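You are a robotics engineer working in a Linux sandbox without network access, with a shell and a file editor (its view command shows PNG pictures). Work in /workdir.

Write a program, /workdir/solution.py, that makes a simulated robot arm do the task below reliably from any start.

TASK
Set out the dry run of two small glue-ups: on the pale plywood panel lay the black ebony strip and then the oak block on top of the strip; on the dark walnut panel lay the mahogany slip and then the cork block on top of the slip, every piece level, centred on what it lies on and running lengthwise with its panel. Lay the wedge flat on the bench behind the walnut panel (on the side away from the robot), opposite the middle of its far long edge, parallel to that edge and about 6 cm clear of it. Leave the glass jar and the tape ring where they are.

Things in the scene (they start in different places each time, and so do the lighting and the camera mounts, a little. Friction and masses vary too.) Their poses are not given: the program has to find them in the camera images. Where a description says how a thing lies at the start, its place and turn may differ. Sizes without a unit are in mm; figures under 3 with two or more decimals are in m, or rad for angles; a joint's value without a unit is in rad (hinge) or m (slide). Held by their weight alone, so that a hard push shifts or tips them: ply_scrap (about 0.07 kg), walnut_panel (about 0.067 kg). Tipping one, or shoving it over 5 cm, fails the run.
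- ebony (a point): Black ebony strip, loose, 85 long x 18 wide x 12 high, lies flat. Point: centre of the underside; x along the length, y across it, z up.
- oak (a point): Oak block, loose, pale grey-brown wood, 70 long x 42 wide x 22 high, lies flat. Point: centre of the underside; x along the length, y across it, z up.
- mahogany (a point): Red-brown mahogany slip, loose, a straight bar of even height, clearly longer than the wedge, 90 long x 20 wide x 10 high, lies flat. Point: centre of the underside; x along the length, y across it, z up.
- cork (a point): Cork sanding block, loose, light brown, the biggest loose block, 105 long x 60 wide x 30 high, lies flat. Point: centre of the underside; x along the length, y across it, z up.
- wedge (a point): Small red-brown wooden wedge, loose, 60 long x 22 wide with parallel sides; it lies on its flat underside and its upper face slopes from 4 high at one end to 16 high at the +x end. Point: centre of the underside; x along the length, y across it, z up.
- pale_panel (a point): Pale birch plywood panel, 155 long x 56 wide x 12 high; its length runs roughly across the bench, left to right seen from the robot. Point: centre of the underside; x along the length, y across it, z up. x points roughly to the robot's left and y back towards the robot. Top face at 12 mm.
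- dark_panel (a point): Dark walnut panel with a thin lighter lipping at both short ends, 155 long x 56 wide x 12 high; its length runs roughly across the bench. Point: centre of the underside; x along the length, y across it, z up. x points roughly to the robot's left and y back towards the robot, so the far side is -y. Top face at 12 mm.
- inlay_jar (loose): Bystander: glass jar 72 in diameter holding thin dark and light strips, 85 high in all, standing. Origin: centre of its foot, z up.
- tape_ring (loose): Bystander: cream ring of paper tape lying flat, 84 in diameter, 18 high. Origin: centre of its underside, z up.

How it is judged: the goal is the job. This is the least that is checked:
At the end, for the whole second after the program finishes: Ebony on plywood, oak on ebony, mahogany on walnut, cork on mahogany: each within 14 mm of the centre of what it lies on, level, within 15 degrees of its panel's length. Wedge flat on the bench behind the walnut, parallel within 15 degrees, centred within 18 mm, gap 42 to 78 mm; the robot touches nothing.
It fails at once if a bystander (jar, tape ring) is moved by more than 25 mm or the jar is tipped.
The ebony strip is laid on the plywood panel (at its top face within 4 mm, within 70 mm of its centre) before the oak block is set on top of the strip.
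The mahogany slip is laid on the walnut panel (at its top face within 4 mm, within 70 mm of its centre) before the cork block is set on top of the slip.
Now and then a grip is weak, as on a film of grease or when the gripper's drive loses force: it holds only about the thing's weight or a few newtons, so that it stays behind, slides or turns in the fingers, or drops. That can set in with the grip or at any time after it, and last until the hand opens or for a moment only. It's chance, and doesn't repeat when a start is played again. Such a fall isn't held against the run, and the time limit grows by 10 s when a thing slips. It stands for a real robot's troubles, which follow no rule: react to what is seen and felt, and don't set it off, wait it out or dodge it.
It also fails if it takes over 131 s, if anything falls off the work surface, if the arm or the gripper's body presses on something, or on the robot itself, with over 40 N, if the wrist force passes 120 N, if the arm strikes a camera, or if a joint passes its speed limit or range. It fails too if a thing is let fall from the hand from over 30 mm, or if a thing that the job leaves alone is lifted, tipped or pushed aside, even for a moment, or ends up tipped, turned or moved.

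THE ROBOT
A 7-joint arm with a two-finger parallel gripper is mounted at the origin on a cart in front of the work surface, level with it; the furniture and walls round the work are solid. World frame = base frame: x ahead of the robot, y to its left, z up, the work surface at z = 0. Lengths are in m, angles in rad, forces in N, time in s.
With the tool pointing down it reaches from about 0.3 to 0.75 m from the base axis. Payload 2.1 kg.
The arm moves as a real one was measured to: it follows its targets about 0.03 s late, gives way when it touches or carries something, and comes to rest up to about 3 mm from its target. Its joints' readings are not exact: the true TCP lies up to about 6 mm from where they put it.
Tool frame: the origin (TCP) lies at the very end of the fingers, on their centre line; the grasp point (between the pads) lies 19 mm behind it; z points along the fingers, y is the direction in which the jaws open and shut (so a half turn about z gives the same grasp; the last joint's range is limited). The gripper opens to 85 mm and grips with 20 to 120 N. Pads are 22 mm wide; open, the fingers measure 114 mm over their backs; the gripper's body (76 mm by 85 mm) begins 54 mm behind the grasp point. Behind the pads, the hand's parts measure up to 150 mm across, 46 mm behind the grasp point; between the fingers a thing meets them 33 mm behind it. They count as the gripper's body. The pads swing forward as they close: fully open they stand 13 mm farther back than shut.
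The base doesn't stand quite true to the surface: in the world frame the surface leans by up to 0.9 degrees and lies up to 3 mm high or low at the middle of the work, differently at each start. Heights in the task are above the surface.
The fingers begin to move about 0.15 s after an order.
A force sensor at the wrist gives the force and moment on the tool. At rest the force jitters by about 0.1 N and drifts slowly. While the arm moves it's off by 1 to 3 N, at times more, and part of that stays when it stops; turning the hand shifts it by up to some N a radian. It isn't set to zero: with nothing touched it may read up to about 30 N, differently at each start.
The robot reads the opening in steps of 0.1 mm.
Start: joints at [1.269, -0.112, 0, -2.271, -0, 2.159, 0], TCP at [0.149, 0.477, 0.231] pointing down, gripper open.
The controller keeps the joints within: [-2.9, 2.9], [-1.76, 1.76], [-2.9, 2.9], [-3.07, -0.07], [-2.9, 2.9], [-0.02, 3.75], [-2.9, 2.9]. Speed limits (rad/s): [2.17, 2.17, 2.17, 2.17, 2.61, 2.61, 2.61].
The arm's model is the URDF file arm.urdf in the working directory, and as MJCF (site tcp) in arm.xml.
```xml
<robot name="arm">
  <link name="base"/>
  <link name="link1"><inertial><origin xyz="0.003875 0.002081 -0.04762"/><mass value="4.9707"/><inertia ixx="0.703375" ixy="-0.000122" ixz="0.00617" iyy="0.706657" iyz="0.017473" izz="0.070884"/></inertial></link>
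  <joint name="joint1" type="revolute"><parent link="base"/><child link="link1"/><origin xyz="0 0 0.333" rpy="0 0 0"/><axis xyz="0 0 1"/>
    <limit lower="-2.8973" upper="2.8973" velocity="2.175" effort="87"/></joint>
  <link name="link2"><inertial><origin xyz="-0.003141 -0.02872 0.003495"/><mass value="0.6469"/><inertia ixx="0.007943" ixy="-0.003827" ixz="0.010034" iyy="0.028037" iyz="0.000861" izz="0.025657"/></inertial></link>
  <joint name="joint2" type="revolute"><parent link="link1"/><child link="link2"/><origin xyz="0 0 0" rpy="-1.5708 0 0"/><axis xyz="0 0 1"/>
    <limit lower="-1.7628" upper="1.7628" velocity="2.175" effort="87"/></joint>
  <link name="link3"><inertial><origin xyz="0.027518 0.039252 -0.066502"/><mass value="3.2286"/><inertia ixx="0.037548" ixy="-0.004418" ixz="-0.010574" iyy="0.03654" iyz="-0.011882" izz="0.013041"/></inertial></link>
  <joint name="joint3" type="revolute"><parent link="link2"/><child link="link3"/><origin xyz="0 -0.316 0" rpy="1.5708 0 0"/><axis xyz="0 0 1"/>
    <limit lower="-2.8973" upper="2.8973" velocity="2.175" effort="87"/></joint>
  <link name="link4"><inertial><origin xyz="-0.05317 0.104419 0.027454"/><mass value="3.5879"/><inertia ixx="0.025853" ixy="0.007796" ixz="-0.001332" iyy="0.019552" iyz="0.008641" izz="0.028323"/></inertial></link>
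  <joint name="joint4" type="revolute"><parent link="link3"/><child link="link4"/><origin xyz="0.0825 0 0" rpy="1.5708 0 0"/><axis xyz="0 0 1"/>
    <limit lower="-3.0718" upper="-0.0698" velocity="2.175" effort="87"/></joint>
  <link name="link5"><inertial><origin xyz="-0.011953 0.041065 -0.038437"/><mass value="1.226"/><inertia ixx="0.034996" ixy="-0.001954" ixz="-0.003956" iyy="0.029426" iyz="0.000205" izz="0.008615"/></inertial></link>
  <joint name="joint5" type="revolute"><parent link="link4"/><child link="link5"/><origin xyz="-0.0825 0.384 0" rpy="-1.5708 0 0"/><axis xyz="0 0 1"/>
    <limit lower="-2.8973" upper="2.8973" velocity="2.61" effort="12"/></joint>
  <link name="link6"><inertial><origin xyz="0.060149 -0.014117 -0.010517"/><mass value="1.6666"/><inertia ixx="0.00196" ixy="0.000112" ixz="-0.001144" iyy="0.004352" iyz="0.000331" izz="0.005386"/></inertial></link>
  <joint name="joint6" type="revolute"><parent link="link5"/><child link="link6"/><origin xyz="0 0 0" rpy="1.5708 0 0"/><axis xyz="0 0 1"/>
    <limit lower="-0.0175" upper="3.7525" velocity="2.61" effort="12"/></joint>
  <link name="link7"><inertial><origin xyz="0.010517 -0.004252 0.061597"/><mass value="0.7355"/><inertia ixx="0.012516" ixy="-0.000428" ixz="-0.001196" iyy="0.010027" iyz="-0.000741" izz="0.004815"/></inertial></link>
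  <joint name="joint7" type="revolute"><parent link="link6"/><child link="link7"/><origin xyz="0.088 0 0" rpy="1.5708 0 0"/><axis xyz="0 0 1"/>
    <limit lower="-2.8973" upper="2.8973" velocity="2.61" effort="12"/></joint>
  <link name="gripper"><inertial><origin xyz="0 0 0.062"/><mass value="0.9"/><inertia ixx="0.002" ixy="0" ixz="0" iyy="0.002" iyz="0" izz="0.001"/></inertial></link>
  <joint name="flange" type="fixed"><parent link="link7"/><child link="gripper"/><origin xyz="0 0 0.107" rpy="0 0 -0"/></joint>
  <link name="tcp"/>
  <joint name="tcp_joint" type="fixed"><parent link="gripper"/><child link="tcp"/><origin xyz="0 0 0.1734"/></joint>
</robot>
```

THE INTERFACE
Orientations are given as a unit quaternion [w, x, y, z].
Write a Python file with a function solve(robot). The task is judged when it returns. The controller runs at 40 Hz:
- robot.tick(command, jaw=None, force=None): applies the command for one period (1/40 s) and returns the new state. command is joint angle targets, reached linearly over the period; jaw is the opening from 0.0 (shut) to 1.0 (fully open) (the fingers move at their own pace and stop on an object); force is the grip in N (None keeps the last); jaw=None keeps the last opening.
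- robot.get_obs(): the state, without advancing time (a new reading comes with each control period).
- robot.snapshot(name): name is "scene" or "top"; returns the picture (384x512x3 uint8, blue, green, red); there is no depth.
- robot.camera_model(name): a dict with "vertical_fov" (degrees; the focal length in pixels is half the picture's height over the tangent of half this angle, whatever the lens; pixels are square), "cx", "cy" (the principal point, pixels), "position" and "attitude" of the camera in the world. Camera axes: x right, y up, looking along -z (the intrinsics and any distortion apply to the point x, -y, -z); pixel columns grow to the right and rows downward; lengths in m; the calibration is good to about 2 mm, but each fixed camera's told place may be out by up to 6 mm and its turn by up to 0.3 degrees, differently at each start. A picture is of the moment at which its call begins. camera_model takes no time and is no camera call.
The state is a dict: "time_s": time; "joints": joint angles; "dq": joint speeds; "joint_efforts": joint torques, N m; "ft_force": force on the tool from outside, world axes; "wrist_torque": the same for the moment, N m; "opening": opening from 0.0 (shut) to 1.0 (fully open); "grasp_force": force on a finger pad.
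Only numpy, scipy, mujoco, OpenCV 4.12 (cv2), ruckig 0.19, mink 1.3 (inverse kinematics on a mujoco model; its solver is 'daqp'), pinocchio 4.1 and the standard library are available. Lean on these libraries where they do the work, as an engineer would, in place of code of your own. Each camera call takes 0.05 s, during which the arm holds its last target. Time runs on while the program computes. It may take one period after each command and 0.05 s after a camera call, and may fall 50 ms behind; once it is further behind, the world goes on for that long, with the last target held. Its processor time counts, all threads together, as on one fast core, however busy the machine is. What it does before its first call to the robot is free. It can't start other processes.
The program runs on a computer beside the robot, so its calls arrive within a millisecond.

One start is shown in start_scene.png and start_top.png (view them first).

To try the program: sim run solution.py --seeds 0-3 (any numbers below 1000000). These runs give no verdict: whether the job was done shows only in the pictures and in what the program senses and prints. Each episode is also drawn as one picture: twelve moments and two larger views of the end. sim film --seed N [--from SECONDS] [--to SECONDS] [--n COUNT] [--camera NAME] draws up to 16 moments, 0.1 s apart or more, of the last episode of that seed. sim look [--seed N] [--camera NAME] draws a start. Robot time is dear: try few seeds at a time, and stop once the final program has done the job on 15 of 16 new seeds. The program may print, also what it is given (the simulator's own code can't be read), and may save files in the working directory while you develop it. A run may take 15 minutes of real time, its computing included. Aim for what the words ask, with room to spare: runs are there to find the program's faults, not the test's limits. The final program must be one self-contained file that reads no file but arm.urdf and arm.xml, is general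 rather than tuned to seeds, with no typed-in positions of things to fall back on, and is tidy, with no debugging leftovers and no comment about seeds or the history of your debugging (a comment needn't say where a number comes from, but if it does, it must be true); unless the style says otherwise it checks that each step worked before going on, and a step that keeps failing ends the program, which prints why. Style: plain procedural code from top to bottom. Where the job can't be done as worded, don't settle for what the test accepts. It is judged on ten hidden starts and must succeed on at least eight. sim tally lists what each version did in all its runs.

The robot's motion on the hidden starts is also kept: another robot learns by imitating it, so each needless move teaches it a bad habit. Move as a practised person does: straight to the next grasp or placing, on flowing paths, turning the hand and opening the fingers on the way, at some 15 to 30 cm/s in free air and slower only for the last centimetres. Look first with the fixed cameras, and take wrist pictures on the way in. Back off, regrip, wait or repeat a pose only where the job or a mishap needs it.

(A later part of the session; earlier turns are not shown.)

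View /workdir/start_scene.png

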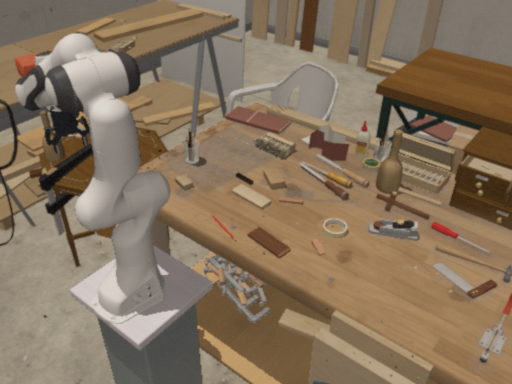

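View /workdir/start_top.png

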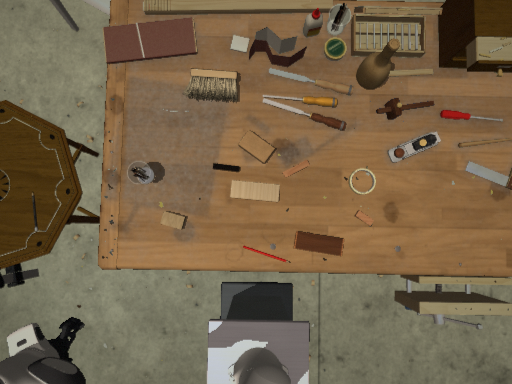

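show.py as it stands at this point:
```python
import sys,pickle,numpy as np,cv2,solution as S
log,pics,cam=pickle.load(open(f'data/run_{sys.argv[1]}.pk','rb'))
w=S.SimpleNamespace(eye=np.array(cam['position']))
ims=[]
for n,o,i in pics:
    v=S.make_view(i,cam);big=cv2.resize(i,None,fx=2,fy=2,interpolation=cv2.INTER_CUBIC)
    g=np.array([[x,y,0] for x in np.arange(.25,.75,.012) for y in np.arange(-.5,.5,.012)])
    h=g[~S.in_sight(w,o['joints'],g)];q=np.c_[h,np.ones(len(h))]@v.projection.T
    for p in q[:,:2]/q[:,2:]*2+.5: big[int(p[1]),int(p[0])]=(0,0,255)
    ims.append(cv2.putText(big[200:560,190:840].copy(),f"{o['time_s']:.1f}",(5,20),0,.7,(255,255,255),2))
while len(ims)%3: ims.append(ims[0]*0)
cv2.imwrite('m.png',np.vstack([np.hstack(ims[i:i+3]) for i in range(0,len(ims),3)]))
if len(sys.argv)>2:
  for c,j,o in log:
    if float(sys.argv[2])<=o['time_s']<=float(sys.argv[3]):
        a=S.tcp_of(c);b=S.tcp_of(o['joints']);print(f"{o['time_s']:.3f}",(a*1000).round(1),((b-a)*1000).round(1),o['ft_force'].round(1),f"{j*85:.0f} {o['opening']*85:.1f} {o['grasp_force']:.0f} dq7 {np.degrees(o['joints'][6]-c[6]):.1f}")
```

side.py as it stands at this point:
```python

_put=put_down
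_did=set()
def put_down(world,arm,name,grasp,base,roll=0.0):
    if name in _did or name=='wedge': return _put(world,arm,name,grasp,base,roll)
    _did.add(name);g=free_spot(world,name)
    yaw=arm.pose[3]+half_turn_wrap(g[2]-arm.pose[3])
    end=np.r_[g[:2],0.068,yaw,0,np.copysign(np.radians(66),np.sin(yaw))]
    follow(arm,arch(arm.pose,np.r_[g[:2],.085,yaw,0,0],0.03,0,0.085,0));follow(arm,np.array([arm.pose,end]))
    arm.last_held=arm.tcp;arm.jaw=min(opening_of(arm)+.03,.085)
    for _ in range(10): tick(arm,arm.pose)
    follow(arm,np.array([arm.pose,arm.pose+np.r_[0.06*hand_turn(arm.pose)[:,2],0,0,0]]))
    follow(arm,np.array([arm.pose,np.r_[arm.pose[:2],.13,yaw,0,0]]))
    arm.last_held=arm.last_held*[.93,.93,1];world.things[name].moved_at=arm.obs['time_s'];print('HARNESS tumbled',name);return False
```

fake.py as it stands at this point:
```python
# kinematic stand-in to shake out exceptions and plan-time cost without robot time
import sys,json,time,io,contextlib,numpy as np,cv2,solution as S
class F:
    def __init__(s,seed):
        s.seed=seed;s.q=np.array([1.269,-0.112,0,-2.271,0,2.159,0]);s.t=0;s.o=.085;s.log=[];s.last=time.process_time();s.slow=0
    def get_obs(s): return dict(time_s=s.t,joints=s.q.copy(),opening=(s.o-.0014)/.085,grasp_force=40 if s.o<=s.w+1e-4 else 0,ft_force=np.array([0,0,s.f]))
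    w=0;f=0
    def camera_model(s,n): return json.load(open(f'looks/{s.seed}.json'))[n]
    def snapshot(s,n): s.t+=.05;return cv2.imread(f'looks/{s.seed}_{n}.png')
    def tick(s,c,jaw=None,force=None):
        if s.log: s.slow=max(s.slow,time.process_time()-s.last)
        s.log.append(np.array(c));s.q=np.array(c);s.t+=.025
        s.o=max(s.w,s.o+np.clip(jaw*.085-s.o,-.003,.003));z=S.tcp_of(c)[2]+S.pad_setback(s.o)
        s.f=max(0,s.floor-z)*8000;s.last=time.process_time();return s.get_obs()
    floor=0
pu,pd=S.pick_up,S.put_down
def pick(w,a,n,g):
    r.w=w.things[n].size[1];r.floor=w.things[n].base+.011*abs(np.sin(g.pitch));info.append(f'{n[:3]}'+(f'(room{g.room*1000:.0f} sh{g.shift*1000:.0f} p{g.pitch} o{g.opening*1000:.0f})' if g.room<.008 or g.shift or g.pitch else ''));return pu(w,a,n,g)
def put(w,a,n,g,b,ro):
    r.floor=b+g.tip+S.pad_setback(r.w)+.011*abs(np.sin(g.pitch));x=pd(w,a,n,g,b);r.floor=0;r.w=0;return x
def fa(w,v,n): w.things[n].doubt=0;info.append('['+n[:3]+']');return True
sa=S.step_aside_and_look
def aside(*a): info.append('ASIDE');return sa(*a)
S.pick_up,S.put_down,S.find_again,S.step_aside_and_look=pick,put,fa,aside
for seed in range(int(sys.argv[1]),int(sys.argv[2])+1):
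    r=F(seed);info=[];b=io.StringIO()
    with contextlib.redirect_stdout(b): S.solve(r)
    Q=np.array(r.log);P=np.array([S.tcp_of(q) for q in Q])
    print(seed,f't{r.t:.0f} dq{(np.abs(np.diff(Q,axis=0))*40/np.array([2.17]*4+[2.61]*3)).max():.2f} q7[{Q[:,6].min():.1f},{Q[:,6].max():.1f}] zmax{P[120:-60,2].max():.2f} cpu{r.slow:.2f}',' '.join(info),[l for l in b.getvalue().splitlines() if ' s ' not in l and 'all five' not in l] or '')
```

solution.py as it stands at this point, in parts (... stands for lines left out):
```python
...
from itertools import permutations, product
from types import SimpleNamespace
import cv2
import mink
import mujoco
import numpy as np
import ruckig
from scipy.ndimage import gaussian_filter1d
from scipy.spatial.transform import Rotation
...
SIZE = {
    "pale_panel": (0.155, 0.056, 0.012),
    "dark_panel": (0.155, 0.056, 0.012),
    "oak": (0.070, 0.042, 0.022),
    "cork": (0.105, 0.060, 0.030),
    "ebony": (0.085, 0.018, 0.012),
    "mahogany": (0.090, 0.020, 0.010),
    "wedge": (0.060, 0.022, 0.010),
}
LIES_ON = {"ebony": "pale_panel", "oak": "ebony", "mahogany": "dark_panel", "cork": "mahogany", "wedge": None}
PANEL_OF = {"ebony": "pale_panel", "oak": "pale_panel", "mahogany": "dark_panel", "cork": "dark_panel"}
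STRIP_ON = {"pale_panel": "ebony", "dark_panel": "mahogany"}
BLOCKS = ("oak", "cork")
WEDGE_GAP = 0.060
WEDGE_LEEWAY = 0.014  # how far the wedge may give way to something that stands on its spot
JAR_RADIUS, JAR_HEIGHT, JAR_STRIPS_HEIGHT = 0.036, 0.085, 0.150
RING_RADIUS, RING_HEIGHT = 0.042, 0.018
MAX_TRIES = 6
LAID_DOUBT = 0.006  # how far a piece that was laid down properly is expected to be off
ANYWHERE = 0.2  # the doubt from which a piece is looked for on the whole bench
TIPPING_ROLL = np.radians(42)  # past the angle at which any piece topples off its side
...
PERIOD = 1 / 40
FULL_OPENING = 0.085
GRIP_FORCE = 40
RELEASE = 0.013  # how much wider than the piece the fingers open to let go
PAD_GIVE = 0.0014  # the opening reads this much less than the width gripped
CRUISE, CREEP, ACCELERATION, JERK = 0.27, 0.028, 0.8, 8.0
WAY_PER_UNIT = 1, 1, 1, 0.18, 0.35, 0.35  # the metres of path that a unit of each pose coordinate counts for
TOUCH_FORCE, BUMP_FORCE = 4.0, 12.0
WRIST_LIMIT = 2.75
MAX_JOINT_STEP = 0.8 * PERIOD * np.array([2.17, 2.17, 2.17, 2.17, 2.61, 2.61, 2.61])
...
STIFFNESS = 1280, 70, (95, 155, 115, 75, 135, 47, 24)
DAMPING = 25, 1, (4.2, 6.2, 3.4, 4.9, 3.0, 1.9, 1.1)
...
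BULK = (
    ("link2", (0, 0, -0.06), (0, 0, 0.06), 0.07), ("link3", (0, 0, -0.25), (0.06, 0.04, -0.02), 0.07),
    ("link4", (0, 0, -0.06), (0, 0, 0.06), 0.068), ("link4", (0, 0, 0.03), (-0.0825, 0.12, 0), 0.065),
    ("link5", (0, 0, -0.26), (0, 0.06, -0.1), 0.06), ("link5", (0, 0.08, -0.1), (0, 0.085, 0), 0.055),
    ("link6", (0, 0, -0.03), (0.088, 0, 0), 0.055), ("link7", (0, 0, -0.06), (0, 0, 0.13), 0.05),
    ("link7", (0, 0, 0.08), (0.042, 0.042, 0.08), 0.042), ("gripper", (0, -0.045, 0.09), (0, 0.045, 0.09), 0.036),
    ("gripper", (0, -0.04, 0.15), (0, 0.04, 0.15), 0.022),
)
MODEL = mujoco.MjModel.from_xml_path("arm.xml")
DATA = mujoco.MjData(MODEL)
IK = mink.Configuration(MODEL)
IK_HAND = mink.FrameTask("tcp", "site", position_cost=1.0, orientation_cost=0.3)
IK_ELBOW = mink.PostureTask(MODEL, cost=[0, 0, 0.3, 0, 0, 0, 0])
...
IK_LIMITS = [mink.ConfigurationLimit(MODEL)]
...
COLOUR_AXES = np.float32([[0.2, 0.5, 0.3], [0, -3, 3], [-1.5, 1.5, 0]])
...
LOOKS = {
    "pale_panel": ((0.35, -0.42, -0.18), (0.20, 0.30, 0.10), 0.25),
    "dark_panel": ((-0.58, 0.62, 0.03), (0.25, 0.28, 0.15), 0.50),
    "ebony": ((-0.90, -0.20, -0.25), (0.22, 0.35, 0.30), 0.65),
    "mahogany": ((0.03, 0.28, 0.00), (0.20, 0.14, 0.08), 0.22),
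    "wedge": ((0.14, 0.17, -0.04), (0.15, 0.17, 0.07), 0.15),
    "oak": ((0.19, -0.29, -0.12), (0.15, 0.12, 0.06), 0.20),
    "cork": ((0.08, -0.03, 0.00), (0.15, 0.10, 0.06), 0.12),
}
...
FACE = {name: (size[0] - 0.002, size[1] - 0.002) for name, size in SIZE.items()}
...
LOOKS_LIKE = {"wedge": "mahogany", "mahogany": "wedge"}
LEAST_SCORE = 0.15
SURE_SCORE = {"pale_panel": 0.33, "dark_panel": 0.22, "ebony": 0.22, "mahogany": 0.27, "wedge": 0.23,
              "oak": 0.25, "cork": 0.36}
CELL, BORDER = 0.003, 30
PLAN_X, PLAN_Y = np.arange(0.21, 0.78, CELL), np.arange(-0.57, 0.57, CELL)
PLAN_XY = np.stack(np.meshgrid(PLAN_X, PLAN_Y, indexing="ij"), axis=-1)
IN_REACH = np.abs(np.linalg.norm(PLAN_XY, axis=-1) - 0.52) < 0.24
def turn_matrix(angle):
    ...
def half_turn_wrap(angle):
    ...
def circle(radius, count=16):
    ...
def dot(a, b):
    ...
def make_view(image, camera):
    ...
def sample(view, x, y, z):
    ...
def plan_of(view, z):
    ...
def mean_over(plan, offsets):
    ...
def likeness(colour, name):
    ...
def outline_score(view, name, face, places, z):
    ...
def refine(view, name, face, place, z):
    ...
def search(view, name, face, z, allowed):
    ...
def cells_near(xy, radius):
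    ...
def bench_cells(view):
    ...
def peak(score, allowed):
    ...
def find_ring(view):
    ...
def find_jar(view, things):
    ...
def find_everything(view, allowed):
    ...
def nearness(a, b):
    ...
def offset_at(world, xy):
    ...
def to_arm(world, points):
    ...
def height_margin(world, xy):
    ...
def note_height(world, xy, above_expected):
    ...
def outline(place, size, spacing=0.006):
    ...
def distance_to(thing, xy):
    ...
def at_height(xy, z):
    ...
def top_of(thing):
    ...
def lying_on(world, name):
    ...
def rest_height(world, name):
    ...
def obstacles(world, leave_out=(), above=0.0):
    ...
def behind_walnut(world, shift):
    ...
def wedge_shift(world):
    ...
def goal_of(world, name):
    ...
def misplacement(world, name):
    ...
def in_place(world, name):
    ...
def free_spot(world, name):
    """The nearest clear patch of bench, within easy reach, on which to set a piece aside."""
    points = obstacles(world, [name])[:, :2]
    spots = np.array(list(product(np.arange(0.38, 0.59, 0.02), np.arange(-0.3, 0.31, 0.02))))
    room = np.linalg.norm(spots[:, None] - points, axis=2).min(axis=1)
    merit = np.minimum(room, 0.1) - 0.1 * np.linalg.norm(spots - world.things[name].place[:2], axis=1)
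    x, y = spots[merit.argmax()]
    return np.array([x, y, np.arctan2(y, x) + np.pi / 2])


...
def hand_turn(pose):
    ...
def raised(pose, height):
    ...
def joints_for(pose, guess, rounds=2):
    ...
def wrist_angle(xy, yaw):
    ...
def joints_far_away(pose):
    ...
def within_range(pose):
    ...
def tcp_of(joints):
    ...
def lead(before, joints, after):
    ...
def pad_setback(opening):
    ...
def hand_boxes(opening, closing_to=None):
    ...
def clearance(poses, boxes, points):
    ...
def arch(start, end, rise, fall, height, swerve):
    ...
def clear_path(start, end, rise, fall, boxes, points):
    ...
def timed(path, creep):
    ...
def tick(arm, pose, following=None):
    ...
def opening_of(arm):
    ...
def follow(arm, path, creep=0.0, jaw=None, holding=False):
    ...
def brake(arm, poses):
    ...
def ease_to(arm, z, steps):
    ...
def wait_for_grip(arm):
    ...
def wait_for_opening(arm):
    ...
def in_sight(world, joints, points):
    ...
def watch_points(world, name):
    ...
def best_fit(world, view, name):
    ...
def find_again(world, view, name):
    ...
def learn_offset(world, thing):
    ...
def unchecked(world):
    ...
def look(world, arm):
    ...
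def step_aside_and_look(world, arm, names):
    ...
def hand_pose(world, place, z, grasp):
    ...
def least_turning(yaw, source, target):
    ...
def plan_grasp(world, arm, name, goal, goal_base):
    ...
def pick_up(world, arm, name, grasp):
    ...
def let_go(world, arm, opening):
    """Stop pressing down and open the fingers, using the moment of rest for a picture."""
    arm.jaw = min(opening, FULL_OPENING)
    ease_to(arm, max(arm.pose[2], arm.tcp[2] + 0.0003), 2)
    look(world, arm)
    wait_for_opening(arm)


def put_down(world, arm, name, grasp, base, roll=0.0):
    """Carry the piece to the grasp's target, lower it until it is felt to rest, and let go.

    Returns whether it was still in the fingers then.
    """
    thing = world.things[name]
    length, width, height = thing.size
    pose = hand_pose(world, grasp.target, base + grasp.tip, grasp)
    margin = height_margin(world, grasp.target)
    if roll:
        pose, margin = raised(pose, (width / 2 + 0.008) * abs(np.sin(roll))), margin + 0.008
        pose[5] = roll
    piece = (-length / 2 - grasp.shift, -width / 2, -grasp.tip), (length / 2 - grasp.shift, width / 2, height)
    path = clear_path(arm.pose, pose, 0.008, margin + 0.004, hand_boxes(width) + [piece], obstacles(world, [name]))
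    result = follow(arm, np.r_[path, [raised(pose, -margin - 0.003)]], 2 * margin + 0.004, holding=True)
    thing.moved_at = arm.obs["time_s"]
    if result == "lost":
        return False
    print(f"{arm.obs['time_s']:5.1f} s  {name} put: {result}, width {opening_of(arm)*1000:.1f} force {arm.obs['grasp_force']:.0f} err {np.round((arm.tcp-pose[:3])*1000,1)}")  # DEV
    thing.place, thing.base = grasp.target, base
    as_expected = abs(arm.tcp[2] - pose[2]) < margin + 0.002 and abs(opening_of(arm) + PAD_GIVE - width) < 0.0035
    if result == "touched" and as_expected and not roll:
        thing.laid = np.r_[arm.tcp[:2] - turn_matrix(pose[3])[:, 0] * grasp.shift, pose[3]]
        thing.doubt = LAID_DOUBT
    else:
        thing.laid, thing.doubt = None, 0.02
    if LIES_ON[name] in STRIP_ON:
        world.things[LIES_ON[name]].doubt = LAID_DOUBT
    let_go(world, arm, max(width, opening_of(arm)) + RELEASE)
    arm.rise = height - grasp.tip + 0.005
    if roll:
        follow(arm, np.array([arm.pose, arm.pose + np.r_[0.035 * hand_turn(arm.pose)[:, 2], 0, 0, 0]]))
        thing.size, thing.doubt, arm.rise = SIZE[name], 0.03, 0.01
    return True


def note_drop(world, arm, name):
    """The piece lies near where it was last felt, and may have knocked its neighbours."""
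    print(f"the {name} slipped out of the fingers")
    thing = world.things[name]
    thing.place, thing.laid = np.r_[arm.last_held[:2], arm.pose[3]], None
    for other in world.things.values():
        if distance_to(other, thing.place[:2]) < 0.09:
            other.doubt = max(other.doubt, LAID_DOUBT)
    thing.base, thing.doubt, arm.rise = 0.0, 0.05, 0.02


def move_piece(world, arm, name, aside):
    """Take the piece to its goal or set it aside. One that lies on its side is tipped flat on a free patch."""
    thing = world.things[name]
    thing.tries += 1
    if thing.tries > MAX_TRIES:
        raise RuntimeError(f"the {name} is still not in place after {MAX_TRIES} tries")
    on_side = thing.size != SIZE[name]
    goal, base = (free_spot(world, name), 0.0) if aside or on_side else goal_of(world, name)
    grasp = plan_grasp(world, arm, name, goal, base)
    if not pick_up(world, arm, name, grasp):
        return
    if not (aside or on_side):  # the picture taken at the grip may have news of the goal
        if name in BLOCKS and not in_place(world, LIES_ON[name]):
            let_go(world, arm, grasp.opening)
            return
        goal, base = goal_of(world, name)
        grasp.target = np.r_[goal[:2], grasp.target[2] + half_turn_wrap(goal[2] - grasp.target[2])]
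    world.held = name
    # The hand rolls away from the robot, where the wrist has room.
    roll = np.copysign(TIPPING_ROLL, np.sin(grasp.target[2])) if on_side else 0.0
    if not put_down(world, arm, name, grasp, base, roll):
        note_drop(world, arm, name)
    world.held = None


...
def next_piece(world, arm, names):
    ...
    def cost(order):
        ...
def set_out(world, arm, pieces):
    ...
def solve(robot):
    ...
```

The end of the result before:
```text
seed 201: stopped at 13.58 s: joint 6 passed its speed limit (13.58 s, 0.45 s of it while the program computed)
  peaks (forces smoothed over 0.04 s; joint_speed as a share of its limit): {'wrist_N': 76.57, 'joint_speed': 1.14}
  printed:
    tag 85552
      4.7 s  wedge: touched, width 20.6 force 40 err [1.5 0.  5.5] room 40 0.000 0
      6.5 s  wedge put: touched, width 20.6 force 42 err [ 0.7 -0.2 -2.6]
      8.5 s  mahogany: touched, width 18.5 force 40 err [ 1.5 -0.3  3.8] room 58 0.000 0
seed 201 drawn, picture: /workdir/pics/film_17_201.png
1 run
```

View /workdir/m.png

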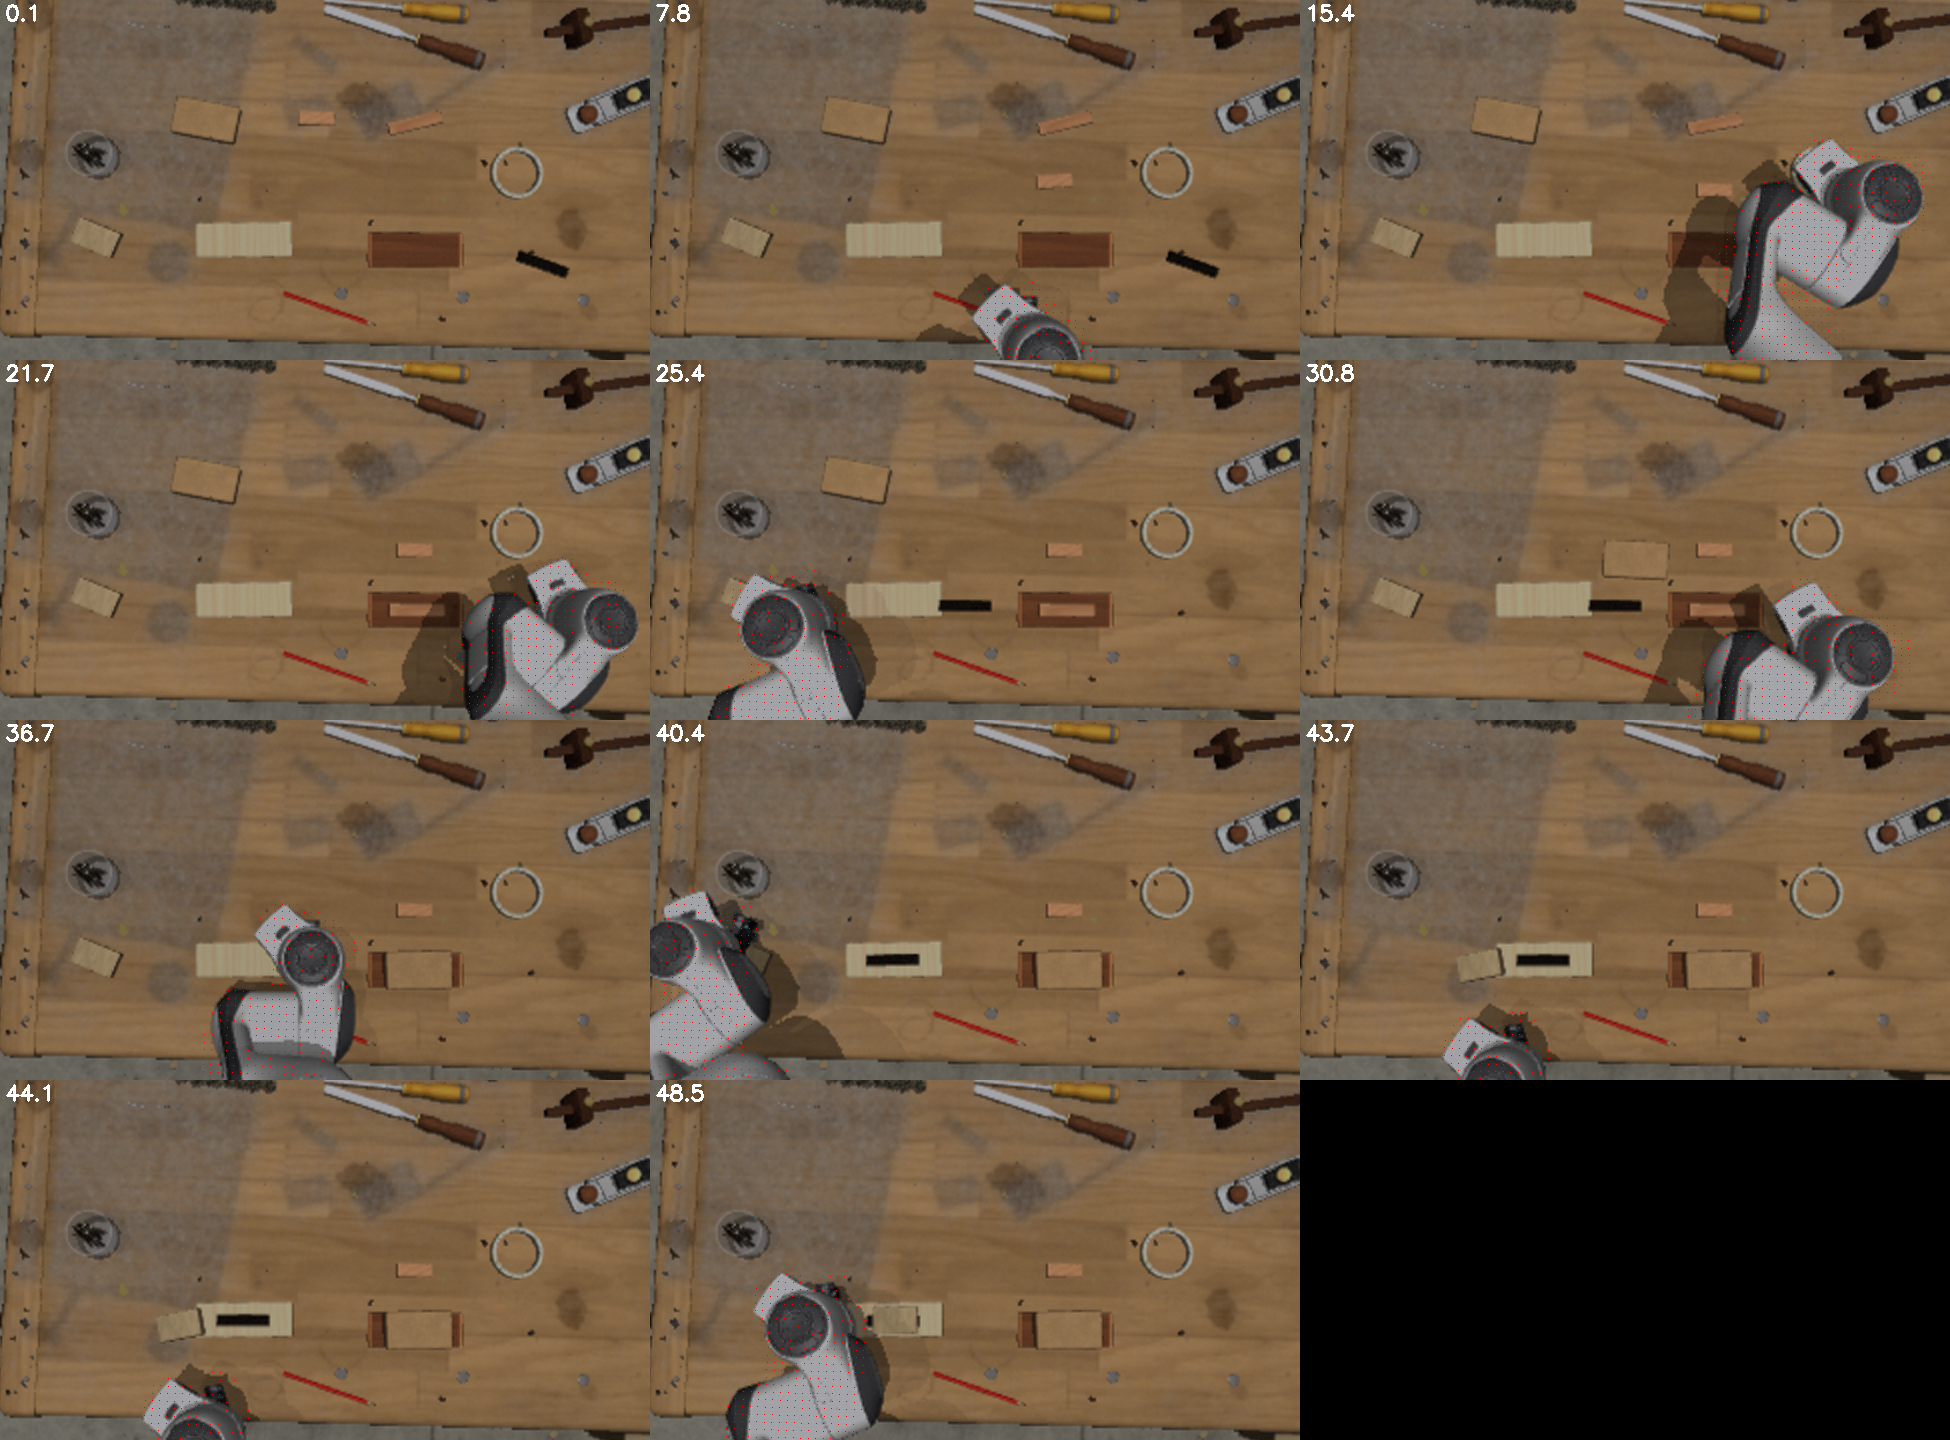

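```bash
cd /workdir; python3 - <<'E'
from solution import *
np.set_printoptions(precision=2,suppress=True)
for r in (.38,.45,.52,.58,.65):
  for deg in (42,66):
    p=np.array([r,0,.02 if deg==42 else .068,np.pi/2,0,np.radians(deg)]);p[:3]+=.04*hand_turn(p)[:,2]
    q=joints_far_away(np.r_[p[:5],0])
    for k in np.linspace(0,1,20): q=joints_for(np.r_[p[:5],p[5]*k],q)
    print(r,deg,q,np.linalg.norm(tcp_of(q)-p[:3]).round(4))
E
sim film --seed 201 --from 10.5 --to 13.6 --n 8
```

```text
0.38 42 [-0.    0.51 -0.   -1.96 -0.    1.74 -1.57] 0.0
0.38 66 [ 0.    0.87  0.   -1.42 -0.    1.15 -1.57] 0.0
0.45 42 [ 0.    0.69  0.   -1.65 -0.    1.6  -1.57] 0.0
0.45 66 [ 0.    1.21  0.   -0.81 -0.    0.86 -1.57] 0.0001
0.52 42 [ 0.    0.93  0.   -1.22 -0.    1.41 -1.57] 0.0
0.52 66 [ 0.    1.44  0.   -0.37 -0.    0.66 -1.57] 0.0603
0.58 42 [ 0.    1.36 -0.   -0.43 -0.    1.05 -1.57] 0.0099
0.58 66 [ 0.    0.43  0.   -2.19 -0.    1.47 -1.57] 0.3688
0.65 42 [ 0.    1.42  0.   -0.3  -0.    0.99 -1.57] 0.0824
0.65 66 [ 0.    1.51  0.   -0.11 -0.    0.67 -1.57] 0.1563
picture: /workdir/pics/part_2_201.png
```

```bash
cd /workdir; python3 - <<'E'
s=open('solution.py').read()
def rep(a,b):
    global s
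    assert a in s,a
    s=s.replace(a,b,1)
rep("np.arctan2(y, x) + np.pi / 2])","np.arctan2(y, x)])  # pointing at the robot, so that the hand can roll sideways")
rep("np.arange(0.38, 0.59, 0.02), np.arange(-0.3, 0.31, 0.02)","np.arange(0.44, 0.61, 0.02), np.arange(-0.24, 0.25, 0.02)")
rep("np.minimum(room, 0.1) -","np.minimum(room, 0.12) -")
i=s.index("    # The hand rolls away");j=s.index("        note_drop(world, arm, name)\n")
s=s[:i]+"    if not put_down(world, arm, name, grasp, base, topple=on_side):\n"+s[j:]
rep("def put_down(world, arm, name, grasp, base, roll=0.0):","def put_down(world, arm, name, grasp, base, topple):")
rep("    Returns whether it was still in the fingers then.","    To topple it, the hand rolls to the clearer side first. Returns whether the piece came all the way.")
rep('''    if roll:
        pose, margin = raised(pose, (width / 2 + 0.008) * abs(np.sin(roll))), margin + 0.008
        pose[5] = roll
''','''    points = obstacles(world, [name])
    if topple:
        pose, margin = raised(pose, (width / 2 + 0.008) * np.sin(TIPPING_ROLL)), margin + 0.008
        rolled = np.array([np.r_[pose[:5], side * TIPPING_ROLL] for side in (-1, 1)])
        pose = rolled[clearance(rolled, hand_boxes(width + RELEASE), points).argmax()]
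''')
rep("+ [piece], obstacles(world, [name]))","+ [piece], points)")
rep("and not roll:","and not topple:");rep("    if roll:\n","    if topple:  # draw the fingers out along their length\n")
open('solution.py','w').write(s)
t=open('side.py').read().replace("roll=0.0","topple").replace("base,roll)","base,topple)").replace("np.copysign(np.radians(66),np.sin(yaw))","np.radians(66)").replace("arm.last_held*[.93,.93,1]","arm.last_held+np.r_[-.03*hand_turn(end)[:2,2],0]").replace("yaw=arm.pose[3]+half_turn_wrap(g[2]-arm.pose[3])","yaw=g[2]").replace("g=free_spot(world,name)","g=np.array([.56,.02,0.])")
open('side.py','w').write(t)
f=open('fake.py').read().replace("def put(w,a,n,g,b,ro)","def put(w,a,n,g,b,topple)").replace("x=pd(w,a,n,g,b)","x=pd(w,a,n,g,b,topple)");open('fake.py','w').write(f)
from solution import *
np.set_printoptions(precision=2,suppress=True)
for x,y,deg in ((.44,0,42),(.6,.24,42),(.6,.24,-42),(.56,.02,66)):
    p=np.array([x,y,.02 if abs(deg)==42 else .068,np.arctan2(y,x),0,np.radians(deg)]);p[:3]+=.05*hand_turn(p)[:,2]
    q=joints_far_away(np.r_[p[:5],0])
    for k in np.linspace(0,1,20): q=joints_for(np.r_[p[:5],p[5]*k],q)
    print(x,y,deg,q,np.linalg.norm(tcp_of(q)-p[:3]).round(4))
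E
cat solution.py wrap.py side.py > devside.py; sim run devside.py --seeds 201-201; python3 show.py 85552
```

View /workdir/m.png

```text
0.44 0 42 [-0.4   0.29 -0.   -2.35  0.81  2.12 -1.02] 0.0
0.6 0.24 42 [ 0.08  0.74 -0.   -1.6   0.76  1.95 -0.73] 0.0
0.6 0.24 -42 [ 0.68  0.74  0.   -1.6  -0.76  1.95  0.73] 0.0
0.56 0.02 66 [-0.45  0.73  0.   -1.73  0.94  1.61 -0.98] 0.0
seed 201: ran (78.72 s, 1.02 s of it while the program computed)
  peaks (forces smoothed over 0.04 s; joint_speed as a share of its limit): {'wrist_N': 8.68, 'joint_speed': 0.58}
  printed:
    tag 85552
      4.7 s  wedge: touched, width 20.6 force 40 err [1.5 0.  5.5] room 40 0.000 0
      6.5 s  wedge put: touched, width 20.6 force 42 err [ 0.7 -0.2 -2.6]
      8.5 s  mahogany: touched, width 18.5 force 40 err [ 1.5 -0.3  3.8] room 58 0.000 0
    HARNESS tumbled mahogany
    the mahogany slipped out of the fingers
      fit pale_panel 0.55
      fit mahogany 0.37
    mahogany seen +196.7 mm along, -95.4 mm across and -88.2 deg from its goal
      fit wedge 0.35
    wedge seen -0.3 mm along, +0.3 mm across and +1.0 deg from its goal
     19.7 s  mahogany: touched, width 8.9 force 42 err [1.3 0.1 4.1] room 35 0.000 0
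     21.9 s  mahogany put: touched, width 8.9 force 49 err [ 0.1  0.  -4.8]
      fit dark_panel 0.38
      fit mahogany 0.47
    mahogany seen +167.2 mm along, -142.6 mm across and +88.4 deg from its goal
     26.6 s  mahogany: touched, width 18.5 force 40 err [ 1.4 -0.1  4.6] room 72 0.000 0
     29.0 s  mahogany put: touched, width 18.5 force 41 err [ 0.1  0.1 -2.5]
      fit mahogany 0.6
    mahogany seen +6.1 mm along, -1.1 mm across and +0.0 deg from its goal
     31.5 s  ebony: touched, width 16.6 force 41 err [ 1.2 -1.   1.1] room 62 0.000 0
    HARNESS tumbled ebony
    the ebony slipped out of the fingers
      fit pale_panel 0.55
      fit ebony 0.39
    ebony seen -91.0 mm along, -96.0 mm across and +83.6 deg from its goal
      fit dark_panel 0.39
     43.0 s  ebony: touched, width 16.7 force 40 err [1.5 0.1 4.4] room 57 0.000 0
     45.0 s  ebony put: touched, width 16.7 force 41 err [-0.1 -0.1 -0.6]
      fit pale_panel 0.53
      fit ebony 0.37
    ebony seen +5.1 mm along, +1.2 mm across and +1.5 deg from its goal
     47.3 s  oak: arrived, width 40.8 force 42 err [0.6 0.5 1.1] room 17 0.000 0
    HARNESS tumbled oak
    the oak slipped out of the fingers
      fit pale_panel 0.55
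      fit oak 0.62
    oak seen -93.4 mm along, -84.1 mm across and -80.2 deg from its goal
      fit ebony 0.4
    ebony seen +4.7 mm along, +1.3 mm across and +1.5 deg from its goal
     58.5 s  oak: arrived, width 40.8 force 43 err [ 0.5 -0.1  1. ] room 37 0.000 0
     60.6 s  oak put: touched, width 40.8 force 44 err [-0.  -0.1 -0.6]
     62.8 s  cork: arrived, width 58.5 force 43 err [1.  0.4 1.4] room 83 0.000 0
    HARNESS tumbled cork
    the cork slipped out of the fingers
      fit cork 0.62
    cork seen +187.0 mm along, -97.0 mm across and -87.9 deg from its goal
      fit oak 0.43
    oak seen +7.3 mm along, +1.5 mm across and -0.8 deg from its goal
     73.5 s  cork: arrived, width 58.7 force 43 err [ 0.5 -0.1  0.5] room 40 0.000 0
     75.8 s  cork put: touched, width 58.7 force 44 err [ 0.   0.1 -2.7]
      fit cork 0.62
    cork seen +6.9 mm along, +1.3 mm across and +0.3 deg from its goal
    done: all five pieces are in place
seed 201 drawn, picture: /workdir/pics/film_18_201.png
1 run
```

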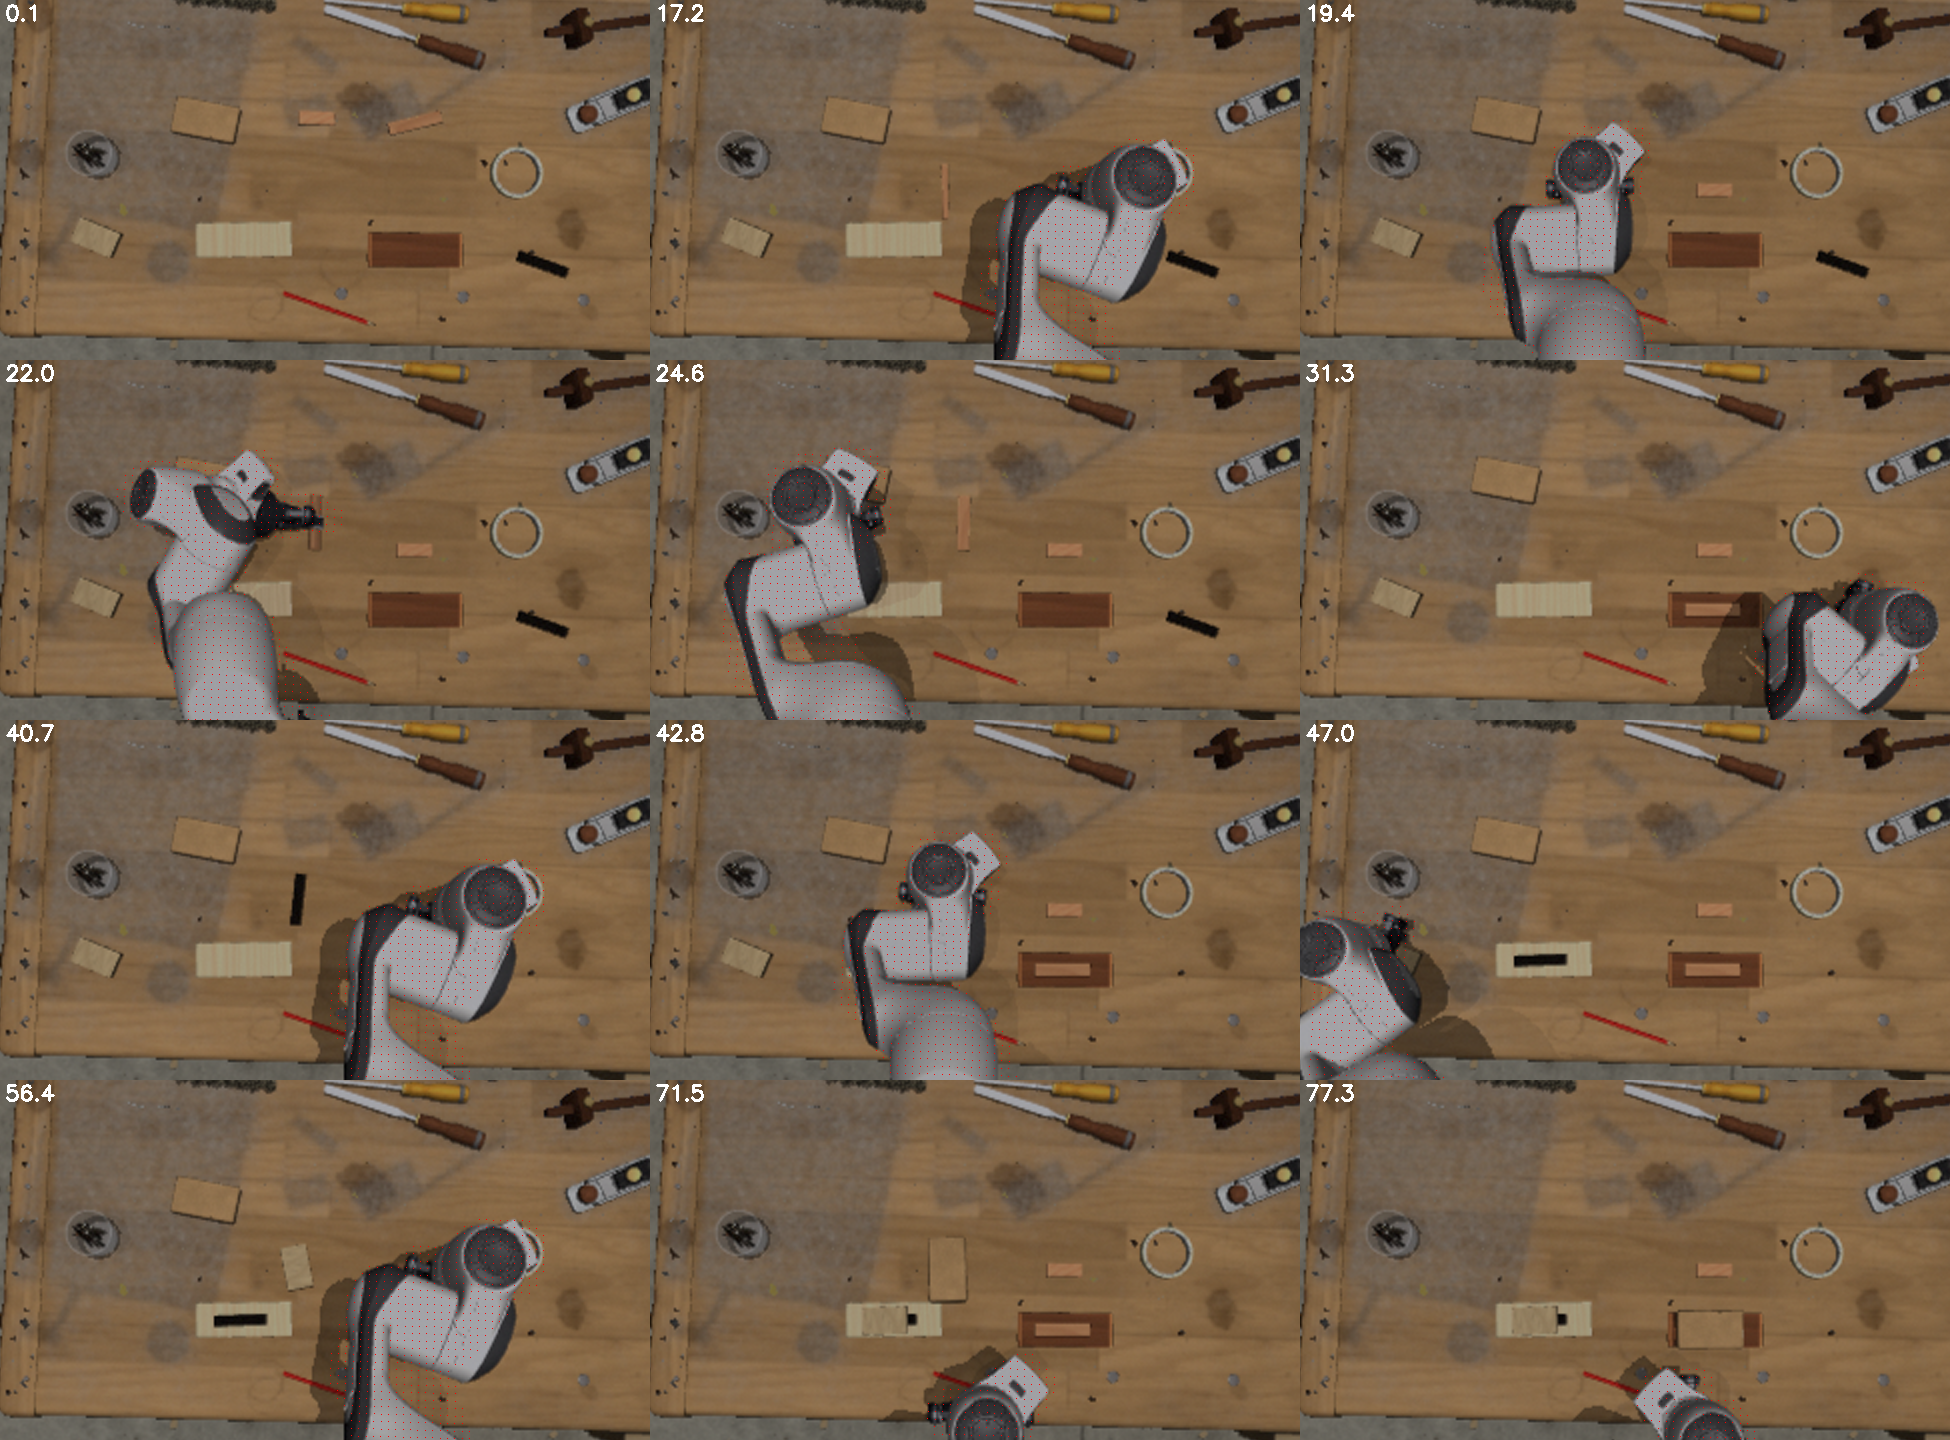

